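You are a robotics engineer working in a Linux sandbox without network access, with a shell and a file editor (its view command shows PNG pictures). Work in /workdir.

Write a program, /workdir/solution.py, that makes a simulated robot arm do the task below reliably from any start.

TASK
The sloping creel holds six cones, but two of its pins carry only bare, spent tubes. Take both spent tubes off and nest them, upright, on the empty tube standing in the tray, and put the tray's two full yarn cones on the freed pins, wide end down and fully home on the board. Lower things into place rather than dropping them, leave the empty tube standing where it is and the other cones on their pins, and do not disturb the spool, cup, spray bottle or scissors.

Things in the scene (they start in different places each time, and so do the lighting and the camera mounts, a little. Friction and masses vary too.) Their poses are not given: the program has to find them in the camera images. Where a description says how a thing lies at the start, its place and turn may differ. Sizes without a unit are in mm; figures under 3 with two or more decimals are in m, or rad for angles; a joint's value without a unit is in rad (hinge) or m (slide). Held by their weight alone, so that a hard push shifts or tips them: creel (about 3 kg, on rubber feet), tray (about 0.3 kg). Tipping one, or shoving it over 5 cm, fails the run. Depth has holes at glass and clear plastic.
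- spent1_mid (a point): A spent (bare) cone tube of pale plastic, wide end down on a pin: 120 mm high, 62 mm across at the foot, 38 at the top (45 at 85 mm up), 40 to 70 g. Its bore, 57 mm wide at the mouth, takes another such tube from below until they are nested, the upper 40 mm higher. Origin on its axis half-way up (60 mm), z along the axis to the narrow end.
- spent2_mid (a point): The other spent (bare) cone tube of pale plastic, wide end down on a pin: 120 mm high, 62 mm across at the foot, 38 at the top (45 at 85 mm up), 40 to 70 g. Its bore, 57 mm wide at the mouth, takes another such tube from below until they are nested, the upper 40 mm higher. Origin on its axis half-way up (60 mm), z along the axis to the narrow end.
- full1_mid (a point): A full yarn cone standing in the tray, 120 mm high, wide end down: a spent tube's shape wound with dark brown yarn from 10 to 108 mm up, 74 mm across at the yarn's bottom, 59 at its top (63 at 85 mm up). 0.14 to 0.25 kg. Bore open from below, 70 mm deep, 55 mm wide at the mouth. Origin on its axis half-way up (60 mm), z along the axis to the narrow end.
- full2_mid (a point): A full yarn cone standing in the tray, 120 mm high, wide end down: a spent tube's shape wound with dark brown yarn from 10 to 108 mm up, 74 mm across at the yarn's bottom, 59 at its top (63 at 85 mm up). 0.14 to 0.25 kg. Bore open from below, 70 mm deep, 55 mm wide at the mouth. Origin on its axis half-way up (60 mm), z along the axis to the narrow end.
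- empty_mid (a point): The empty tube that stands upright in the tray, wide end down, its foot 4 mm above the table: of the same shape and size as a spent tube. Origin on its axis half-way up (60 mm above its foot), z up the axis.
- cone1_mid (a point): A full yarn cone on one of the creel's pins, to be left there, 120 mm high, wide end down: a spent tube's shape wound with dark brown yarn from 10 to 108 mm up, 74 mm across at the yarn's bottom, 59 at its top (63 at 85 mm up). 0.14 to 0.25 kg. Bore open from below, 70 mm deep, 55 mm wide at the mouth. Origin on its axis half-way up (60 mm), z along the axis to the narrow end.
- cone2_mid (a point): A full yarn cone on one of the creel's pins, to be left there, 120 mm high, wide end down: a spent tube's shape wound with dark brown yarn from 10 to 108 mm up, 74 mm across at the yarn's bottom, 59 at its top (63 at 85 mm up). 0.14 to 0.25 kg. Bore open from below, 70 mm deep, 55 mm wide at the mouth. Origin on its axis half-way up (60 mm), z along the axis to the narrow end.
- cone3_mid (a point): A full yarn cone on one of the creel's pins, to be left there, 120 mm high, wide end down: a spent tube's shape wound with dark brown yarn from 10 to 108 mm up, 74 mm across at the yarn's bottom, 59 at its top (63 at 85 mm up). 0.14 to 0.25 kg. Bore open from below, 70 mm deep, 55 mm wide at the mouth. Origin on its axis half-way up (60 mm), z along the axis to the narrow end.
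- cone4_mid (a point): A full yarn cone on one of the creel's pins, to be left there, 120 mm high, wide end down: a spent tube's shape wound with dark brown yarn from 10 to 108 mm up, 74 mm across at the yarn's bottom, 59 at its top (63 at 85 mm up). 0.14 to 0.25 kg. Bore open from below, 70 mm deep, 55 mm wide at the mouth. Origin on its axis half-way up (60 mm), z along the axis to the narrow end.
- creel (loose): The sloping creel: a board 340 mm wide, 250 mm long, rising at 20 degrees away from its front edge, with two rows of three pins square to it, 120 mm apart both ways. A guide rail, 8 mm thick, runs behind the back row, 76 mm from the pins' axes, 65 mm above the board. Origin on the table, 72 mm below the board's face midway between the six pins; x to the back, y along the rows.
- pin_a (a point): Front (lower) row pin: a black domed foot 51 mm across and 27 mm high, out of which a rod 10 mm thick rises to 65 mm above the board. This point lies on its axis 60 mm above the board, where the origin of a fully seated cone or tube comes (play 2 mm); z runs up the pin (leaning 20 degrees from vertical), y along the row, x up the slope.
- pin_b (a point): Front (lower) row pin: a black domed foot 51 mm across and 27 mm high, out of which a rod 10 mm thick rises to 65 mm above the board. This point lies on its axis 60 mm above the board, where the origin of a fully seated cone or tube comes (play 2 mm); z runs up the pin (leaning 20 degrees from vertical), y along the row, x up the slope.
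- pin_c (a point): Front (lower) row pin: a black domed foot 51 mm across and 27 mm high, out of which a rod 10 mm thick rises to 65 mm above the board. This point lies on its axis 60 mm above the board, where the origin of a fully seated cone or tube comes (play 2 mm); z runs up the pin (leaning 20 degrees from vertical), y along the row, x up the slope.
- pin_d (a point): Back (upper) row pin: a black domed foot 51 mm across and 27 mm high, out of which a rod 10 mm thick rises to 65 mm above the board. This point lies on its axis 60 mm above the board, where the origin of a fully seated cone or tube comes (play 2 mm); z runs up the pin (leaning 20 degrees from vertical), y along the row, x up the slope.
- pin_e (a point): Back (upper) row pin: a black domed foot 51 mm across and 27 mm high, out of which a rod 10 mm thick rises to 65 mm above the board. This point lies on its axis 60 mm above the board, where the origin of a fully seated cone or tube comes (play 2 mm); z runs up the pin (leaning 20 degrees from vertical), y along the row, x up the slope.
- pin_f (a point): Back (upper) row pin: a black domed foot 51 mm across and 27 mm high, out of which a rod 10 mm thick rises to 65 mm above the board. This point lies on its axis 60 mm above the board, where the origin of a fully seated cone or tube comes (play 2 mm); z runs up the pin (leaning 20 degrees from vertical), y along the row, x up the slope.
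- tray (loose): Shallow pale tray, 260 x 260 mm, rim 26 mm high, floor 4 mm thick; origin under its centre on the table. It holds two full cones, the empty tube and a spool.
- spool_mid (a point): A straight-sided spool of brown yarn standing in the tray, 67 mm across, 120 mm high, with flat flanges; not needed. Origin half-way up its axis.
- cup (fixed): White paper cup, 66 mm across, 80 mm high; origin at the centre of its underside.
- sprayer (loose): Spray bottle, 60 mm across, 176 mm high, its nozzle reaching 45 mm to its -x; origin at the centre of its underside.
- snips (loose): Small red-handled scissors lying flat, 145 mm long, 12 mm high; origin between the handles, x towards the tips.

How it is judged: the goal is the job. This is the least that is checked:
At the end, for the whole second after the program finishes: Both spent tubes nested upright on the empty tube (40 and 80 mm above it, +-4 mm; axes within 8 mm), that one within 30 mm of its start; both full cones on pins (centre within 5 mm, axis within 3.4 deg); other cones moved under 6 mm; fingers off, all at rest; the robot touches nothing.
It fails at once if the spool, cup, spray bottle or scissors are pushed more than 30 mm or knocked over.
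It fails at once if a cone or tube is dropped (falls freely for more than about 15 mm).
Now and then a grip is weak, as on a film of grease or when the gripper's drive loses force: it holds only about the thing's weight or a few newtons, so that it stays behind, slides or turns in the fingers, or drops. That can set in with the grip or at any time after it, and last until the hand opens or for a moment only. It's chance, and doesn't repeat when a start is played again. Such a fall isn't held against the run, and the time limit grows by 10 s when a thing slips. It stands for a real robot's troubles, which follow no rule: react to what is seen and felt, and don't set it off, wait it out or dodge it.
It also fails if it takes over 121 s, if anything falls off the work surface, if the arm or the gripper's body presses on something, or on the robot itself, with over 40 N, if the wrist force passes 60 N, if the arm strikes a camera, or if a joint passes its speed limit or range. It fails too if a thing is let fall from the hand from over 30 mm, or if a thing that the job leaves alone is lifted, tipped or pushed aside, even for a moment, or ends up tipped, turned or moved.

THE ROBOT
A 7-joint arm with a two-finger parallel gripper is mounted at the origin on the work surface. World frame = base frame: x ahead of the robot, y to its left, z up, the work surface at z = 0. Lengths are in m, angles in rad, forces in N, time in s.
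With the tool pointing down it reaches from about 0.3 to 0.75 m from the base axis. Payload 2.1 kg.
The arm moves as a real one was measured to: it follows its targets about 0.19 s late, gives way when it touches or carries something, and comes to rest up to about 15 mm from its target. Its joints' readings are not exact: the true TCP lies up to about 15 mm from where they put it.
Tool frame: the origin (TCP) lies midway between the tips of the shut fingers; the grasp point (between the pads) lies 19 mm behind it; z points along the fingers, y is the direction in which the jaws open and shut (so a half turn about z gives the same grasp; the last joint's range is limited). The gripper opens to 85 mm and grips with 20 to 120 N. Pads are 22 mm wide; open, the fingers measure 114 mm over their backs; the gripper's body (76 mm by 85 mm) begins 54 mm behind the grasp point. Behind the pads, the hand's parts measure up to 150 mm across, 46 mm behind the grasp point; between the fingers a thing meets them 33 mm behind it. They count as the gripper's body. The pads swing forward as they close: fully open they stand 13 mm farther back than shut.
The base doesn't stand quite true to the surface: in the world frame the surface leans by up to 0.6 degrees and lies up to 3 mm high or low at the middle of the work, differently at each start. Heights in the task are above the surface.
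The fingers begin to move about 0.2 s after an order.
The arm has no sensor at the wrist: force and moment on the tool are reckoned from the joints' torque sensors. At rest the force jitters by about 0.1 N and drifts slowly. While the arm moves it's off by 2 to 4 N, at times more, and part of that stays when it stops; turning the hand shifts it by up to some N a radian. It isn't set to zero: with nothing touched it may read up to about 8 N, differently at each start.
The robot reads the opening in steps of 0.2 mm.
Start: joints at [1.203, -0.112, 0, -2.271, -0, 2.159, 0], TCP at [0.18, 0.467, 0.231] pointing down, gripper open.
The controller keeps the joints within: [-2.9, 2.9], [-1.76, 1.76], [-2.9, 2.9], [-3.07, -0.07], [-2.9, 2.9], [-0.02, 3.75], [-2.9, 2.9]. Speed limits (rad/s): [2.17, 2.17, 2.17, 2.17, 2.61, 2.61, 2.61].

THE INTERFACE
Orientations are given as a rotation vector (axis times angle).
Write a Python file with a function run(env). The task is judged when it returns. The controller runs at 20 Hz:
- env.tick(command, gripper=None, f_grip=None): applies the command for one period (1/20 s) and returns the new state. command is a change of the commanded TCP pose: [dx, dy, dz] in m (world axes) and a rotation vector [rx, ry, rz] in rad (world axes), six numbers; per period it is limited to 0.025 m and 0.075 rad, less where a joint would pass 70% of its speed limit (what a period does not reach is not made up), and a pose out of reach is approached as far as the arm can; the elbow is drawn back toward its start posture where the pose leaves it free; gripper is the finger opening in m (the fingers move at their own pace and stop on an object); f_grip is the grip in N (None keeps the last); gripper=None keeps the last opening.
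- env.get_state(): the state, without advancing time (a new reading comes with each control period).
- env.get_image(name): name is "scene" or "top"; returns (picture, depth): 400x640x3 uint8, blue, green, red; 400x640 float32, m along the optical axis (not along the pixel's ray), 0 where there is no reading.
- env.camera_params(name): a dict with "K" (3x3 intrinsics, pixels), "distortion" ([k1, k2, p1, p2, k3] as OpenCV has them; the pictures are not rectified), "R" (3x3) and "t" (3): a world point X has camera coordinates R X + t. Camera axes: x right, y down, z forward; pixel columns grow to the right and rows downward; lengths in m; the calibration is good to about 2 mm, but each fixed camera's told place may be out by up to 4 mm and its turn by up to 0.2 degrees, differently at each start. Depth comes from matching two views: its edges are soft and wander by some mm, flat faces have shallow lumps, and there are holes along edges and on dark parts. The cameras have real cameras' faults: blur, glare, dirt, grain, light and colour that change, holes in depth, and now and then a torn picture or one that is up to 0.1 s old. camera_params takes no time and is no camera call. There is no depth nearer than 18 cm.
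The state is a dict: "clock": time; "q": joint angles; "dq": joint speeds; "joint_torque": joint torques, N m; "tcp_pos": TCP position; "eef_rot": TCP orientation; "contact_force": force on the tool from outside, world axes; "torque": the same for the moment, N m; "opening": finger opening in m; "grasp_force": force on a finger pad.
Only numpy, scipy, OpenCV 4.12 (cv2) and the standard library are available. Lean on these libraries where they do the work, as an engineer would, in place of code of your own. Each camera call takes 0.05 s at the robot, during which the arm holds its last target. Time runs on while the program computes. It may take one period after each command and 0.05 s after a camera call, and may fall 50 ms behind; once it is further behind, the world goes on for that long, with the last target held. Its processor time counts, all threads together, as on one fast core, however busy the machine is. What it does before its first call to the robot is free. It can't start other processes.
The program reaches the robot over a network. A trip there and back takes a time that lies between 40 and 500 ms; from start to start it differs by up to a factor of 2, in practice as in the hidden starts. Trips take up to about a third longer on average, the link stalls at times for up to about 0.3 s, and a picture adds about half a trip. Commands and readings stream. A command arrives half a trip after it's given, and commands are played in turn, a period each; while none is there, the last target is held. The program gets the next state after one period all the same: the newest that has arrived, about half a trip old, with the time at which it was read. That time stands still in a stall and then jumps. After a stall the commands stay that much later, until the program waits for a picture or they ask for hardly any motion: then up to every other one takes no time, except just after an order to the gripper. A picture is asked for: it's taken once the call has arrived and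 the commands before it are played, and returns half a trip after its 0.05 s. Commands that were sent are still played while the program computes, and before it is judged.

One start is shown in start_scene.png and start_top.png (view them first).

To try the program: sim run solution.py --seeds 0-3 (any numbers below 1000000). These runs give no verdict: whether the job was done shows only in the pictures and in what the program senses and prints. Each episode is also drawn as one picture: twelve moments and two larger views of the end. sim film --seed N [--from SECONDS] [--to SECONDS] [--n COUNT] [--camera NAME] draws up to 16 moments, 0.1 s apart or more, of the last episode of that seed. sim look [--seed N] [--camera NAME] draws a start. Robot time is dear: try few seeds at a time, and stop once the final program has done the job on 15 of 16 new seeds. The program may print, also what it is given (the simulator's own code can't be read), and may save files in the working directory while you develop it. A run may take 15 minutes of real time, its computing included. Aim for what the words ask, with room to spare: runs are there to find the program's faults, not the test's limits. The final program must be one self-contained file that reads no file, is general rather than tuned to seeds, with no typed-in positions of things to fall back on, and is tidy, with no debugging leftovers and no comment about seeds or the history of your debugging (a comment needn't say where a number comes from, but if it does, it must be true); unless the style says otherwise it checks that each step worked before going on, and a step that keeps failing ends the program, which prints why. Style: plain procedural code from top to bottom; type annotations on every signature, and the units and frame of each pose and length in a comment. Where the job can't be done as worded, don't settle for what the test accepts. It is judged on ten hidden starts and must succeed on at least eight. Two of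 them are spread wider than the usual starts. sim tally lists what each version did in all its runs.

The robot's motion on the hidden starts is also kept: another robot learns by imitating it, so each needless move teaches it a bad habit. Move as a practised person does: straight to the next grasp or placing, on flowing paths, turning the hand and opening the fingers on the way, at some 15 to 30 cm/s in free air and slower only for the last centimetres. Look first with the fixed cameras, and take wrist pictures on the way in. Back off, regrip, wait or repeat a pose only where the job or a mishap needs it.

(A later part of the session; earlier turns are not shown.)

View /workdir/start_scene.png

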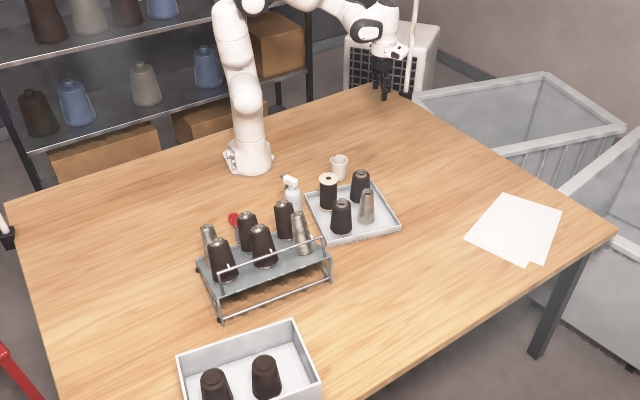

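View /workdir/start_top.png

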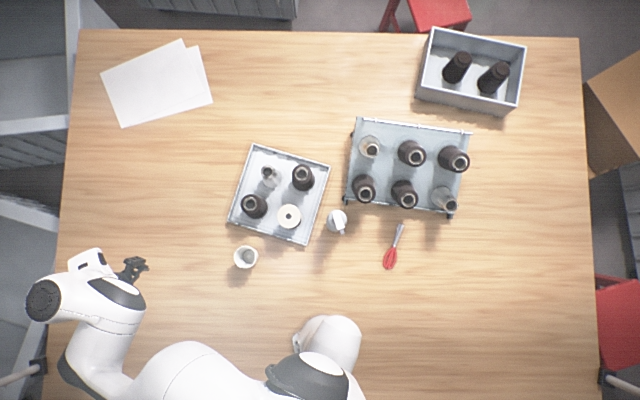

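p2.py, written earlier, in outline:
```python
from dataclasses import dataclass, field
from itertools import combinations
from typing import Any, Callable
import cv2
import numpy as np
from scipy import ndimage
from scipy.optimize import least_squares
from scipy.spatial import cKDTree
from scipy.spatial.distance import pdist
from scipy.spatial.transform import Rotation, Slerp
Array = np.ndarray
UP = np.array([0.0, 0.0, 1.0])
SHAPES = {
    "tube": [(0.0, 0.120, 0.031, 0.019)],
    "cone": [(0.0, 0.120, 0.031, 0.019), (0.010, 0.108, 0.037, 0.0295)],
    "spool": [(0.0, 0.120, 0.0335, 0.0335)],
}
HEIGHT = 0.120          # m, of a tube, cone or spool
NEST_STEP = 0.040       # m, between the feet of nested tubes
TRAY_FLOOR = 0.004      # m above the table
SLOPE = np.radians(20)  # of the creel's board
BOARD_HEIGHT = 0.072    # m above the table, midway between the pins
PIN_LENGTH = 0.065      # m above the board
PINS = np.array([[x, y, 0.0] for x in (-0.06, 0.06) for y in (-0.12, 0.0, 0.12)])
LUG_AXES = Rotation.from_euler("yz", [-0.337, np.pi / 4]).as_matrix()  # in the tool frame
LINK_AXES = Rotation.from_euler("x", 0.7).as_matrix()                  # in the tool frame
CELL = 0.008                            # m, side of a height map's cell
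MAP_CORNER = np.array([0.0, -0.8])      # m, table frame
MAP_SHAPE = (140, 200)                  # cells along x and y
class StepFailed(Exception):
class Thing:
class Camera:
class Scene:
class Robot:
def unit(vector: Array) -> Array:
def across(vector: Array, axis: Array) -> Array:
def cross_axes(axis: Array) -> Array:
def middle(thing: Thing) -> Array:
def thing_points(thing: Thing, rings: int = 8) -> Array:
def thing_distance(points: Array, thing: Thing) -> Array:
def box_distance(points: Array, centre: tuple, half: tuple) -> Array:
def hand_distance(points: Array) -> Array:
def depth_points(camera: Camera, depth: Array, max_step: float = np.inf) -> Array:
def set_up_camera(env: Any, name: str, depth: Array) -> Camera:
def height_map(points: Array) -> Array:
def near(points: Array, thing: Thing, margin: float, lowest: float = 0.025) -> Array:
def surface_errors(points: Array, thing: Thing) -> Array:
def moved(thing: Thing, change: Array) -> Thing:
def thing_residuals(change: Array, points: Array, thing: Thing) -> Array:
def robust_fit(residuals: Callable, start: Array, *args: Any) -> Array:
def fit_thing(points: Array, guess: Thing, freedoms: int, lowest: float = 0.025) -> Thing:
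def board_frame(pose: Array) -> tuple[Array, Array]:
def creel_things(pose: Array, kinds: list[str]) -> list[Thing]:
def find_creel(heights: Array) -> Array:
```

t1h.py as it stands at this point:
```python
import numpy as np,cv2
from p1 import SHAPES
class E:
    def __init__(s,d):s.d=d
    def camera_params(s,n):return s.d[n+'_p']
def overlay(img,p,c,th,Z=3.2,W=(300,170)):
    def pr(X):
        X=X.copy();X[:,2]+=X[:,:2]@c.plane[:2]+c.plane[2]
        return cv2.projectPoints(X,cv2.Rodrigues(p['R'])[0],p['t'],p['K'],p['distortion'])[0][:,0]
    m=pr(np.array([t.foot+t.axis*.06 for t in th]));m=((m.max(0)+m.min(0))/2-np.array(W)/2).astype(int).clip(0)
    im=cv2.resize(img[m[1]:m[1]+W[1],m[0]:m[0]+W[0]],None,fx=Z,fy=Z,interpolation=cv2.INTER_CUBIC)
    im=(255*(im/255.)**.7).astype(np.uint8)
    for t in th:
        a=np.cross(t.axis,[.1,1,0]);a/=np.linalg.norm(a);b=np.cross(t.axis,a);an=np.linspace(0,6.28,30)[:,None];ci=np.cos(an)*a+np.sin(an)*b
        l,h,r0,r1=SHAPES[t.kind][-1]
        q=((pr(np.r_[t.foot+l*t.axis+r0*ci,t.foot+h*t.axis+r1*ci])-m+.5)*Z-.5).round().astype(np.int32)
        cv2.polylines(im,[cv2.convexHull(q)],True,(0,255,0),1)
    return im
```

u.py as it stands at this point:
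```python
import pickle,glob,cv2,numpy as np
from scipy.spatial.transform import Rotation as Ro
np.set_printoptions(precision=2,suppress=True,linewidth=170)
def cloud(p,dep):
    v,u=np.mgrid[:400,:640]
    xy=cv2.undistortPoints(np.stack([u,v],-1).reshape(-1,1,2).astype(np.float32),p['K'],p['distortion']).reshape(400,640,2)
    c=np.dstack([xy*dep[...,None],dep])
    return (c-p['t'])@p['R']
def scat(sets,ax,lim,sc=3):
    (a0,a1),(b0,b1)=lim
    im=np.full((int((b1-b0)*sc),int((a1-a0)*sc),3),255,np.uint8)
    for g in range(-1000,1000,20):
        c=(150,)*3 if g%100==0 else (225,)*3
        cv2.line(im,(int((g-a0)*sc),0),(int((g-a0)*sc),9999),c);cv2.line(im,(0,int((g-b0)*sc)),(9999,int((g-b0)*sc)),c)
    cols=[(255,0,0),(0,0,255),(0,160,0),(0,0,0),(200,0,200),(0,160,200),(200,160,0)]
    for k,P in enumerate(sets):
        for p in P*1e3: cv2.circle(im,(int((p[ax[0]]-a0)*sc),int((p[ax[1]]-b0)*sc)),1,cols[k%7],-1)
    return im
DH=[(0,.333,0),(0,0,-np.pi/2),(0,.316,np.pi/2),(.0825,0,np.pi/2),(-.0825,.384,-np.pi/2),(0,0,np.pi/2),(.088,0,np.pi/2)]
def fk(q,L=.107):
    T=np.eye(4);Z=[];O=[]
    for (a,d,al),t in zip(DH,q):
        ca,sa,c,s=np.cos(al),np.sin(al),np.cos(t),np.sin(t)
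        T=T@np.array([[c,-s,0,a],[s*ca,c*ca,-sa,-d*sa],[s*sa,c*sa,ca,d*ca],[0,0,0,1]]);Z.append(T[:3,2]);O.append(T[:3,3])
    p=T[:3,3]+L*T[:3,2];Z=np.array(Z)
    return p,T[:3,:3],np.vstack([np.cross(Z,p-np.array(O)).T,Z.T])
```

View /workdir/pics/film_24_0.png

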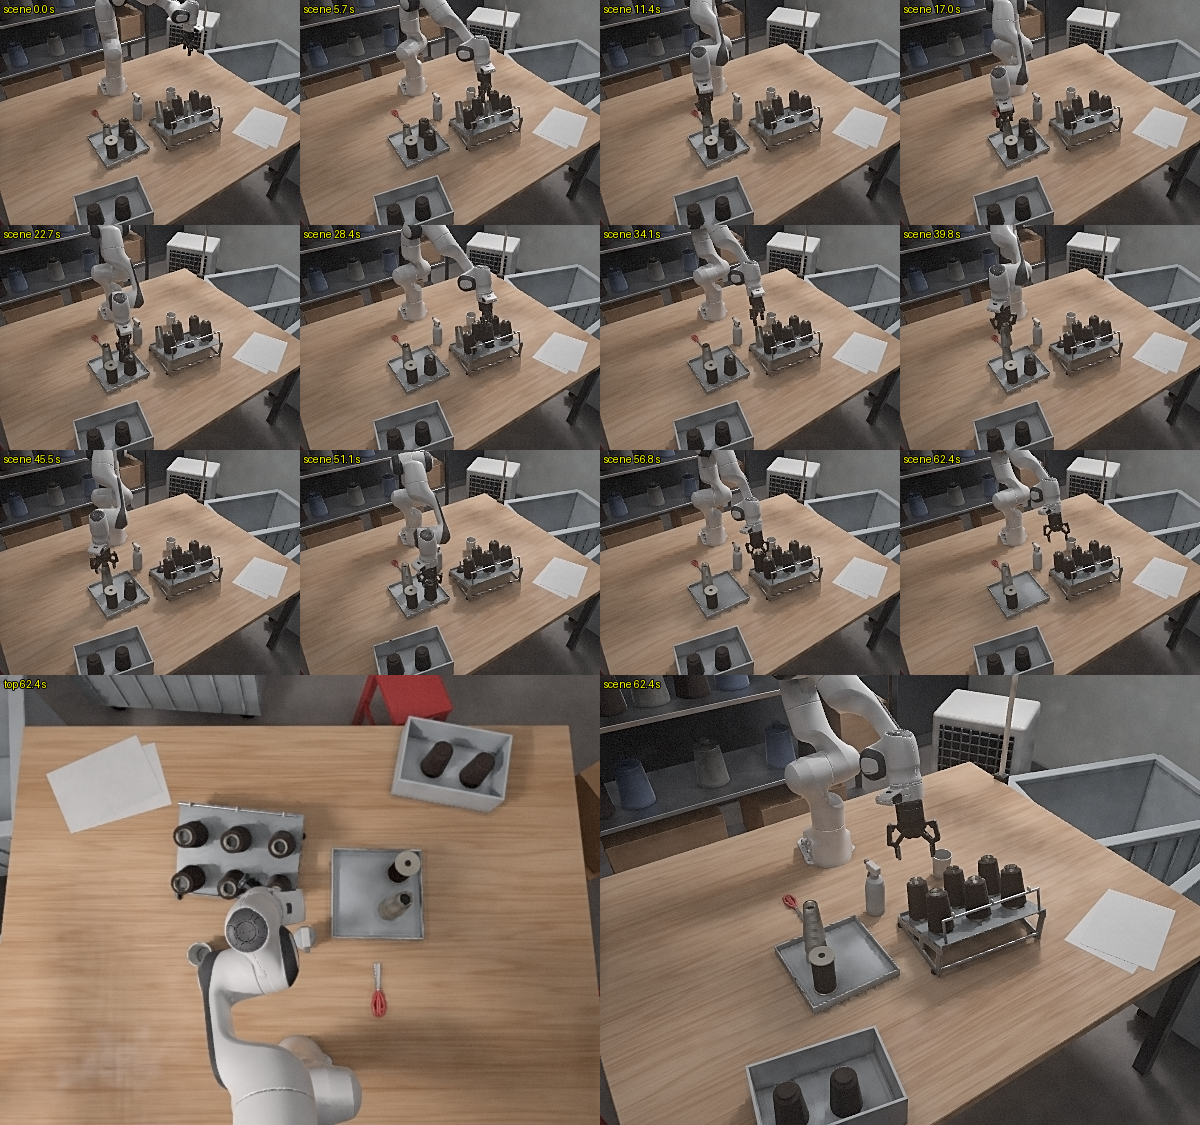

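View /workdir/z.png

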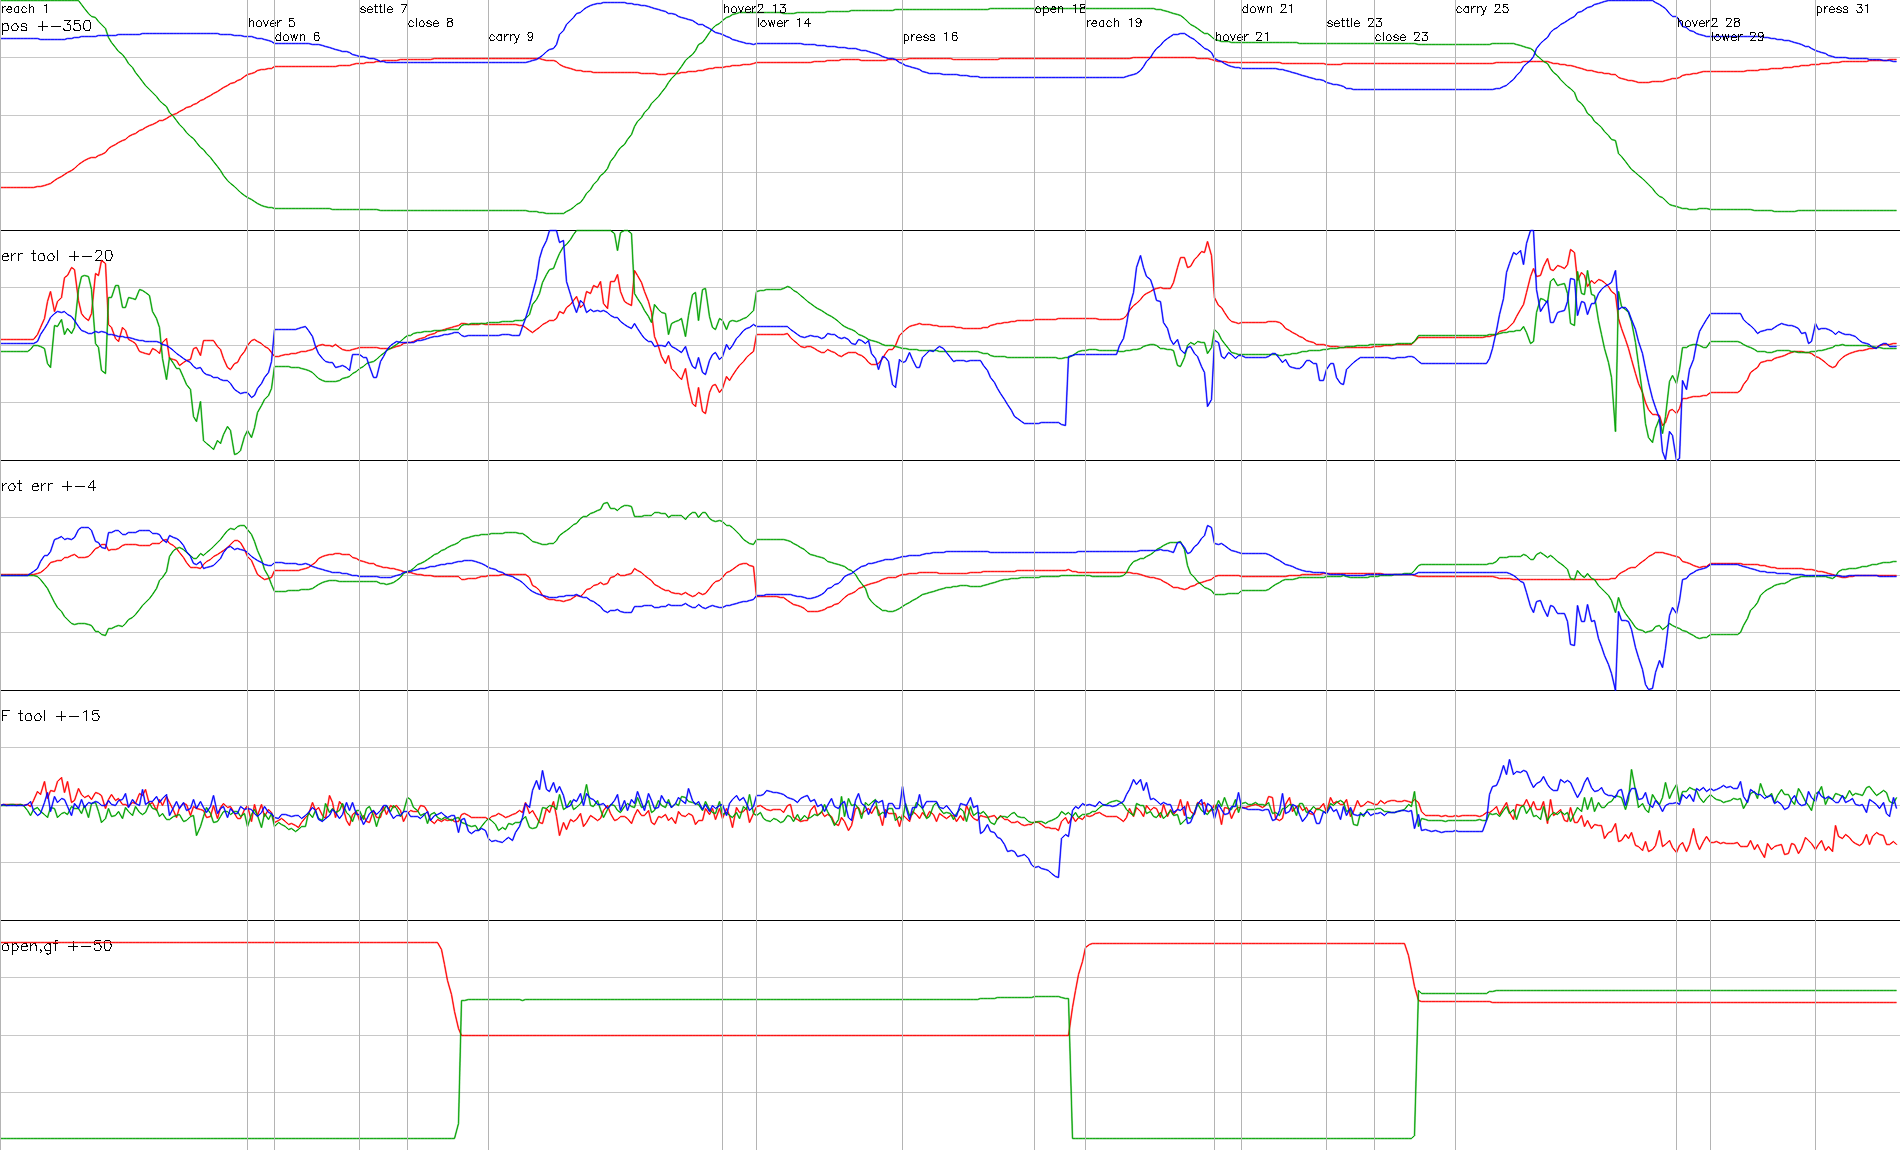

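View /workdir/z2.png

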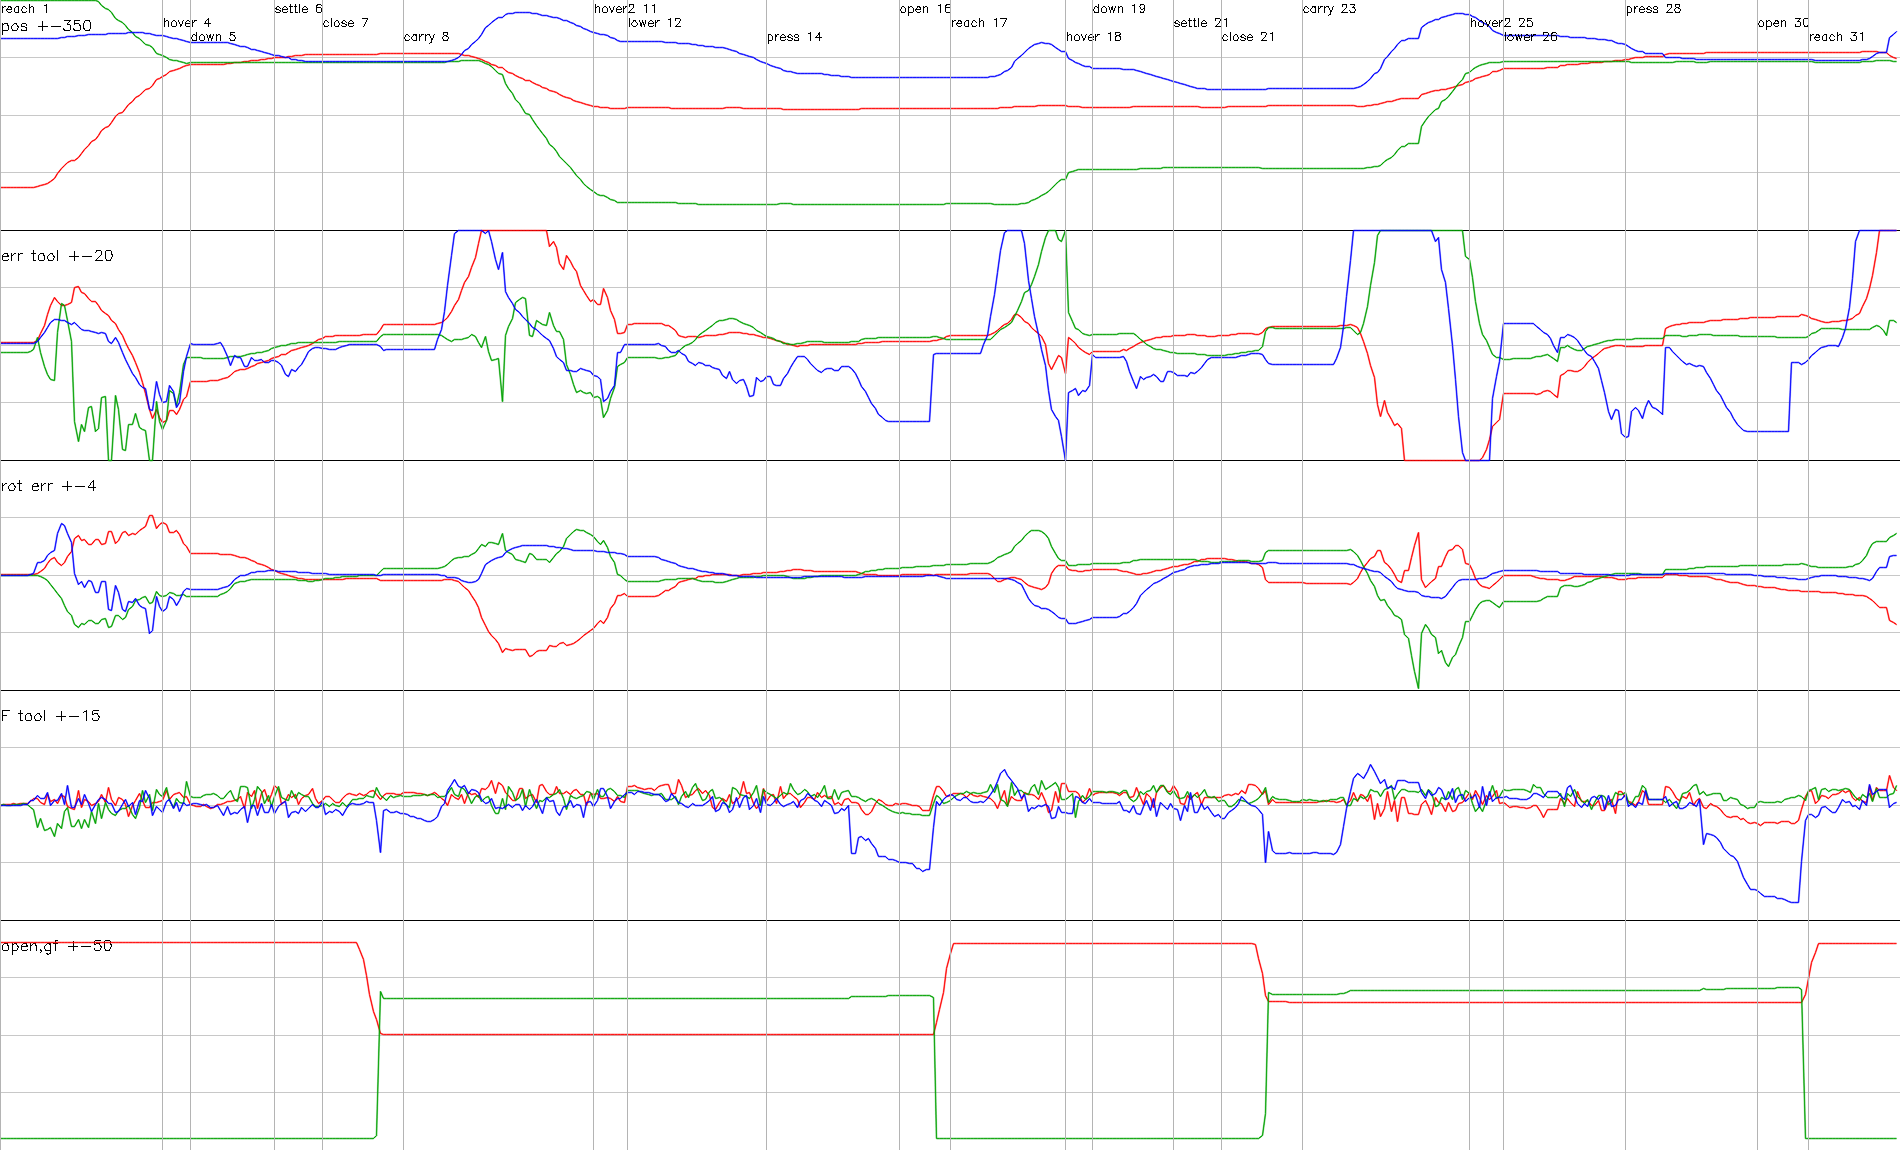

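```bash
cd /workdir; cat > t4.py <<'E'
from p2 import *
from t1h import *
import pickle,glob
np.set_printoptions(precision=1,suppress=True,linewidth=200)
rows=[]
for f in sorted(glob.glob('data/r*.pkl'))[:2]:
    d=pickle.load(open(f,'rb'));sc=survey(E(d),*d['dbg']['d0']);c=sc.camera;L=d['log']
    F=np.array([np.linalg.norm(l['contact_force']-L[0]['contact_force']) for l in L]);i=F.argmax();print(F.max(),L[i]['ph'],L[i]['clock'],F[i-3:i+4])
    r=Robot(None,None,np.zeros(3),None,None,None,np.zeros(3),None);row=[];row2=[];k=0
    for s in d['shots']:
        r.state=s['s'];P=depth_points(c,s['depth']);locate_hand(r,P)
        if s['ph']!='hover2':continue
        kind=['tube','cone'][k%2];k+=1
        tcp=r.state['tcp_pos']+r.offset;R=Rotation.from_rotvec(r.state['eef_rot'])
        print('  moved since',(L[s['i']+2]['tcp_pos']-r.state['tcp_pos'])*1e3,r.state['clock']-L[s['i']-1]['clock'],r.state['dq']*1e3)
        g=Thing(kind,tcp+R.apply([0,0,.075]),-R.apply(UP));Q=P[R.apply(P-tcp,inverse=True)[:,2]>.005]
        ft=fit_thing(Q,g,2,0)
        a=overlay(s['img'],d['scene_p'],c,[Thing(kind,g.foot-c.shift,g.axis)],6,(70,70));b=overlay(s['img'],d['scene_p'],c,[Thing(kind,ft.foot-c.shift,g.axis)],6,(70,70))
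        row.append(a)
        import u
        X=near(Q,g,.04,0)-g.foot;v=unit(across(c.centre-g.foot,g.axis));B=np.array([np.cross(g.axis,v),v,g.axis]);X=X@B.T
        im=u.scat([X[X[:,2]<.02],X[(X[:,2]>.02)&(X[:,2]<.045)],X[X[:,2]>.045]],(0,1),((-70,70),(-70,70)))
        cv2.circle(im,(210,210),3*(28 if kind=='tube' else 35),(0,0,0));o=B@(ft.foot-g.foot)*3e3;cv2.circle(im,(int(210+o[0]),int(210+o[1])),3*(28 if kind=='tube' else 35),(200,0,200));row2.append(im)
    rows+=[np.hstack(row),np.hstack(row2)]
cv2.imwrite('z.png',np.vstack(rows))
E
python3 t4.py | grep -v ^hand
```

View /workdir/z.png

```text
11.95799564407542 open 47.8333 [10.7 11.1 11.4 12.  11.8 11.8 11.8]
  moved since [ 0.2 -0.1  0. ] 0.5249999999999986 [ 45.7  -0.2 -42.3   3.   -0.8   0.7   0.5]
  moved since [0.06 0.06 0.  ] 0.5665999999999976 [-44.29  -0.08  41.21  -0.7   -0.76   0.17   1.29]
  moved since [ 0.33 -0.16  0.03] 0.6750000000000043 [ 60.19   0.42 -60.76   3.95   0.65   1.99   2.2 ]
  moved since [0.15 0.11 0.15] 0.48329999999999984 [-60.43  -0.01  57.85   1.62  11.96  -1.68 -11.22]
26.819444176220195 open 58.3583 [25.88 26.6  26.7  26.82 26.31 24.38 16.73]
  moved since [-0.03 -0.02 -0.04] 0.5666999999999991 [-64.16   0.4   54.73   0.09   8.13   0.12 -10.47]
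  moved since [ 0.06 -0.12  0.08] 0.666599999999999 [ 46.23   0.98 -47.2   -0.07  -6.85  -3.1    5.53]
  moved since [-0.04 -0.07  0.07] 0.625 [-51.45   0.66  47.11   0.94   6.78   1.31  -7.03]
  moved since [ 0.03 -0.19  0.02] 0.5499999999999972 [ 0.01  0.02 -5.89 -0.61  0.08  1.71  2.28]
```

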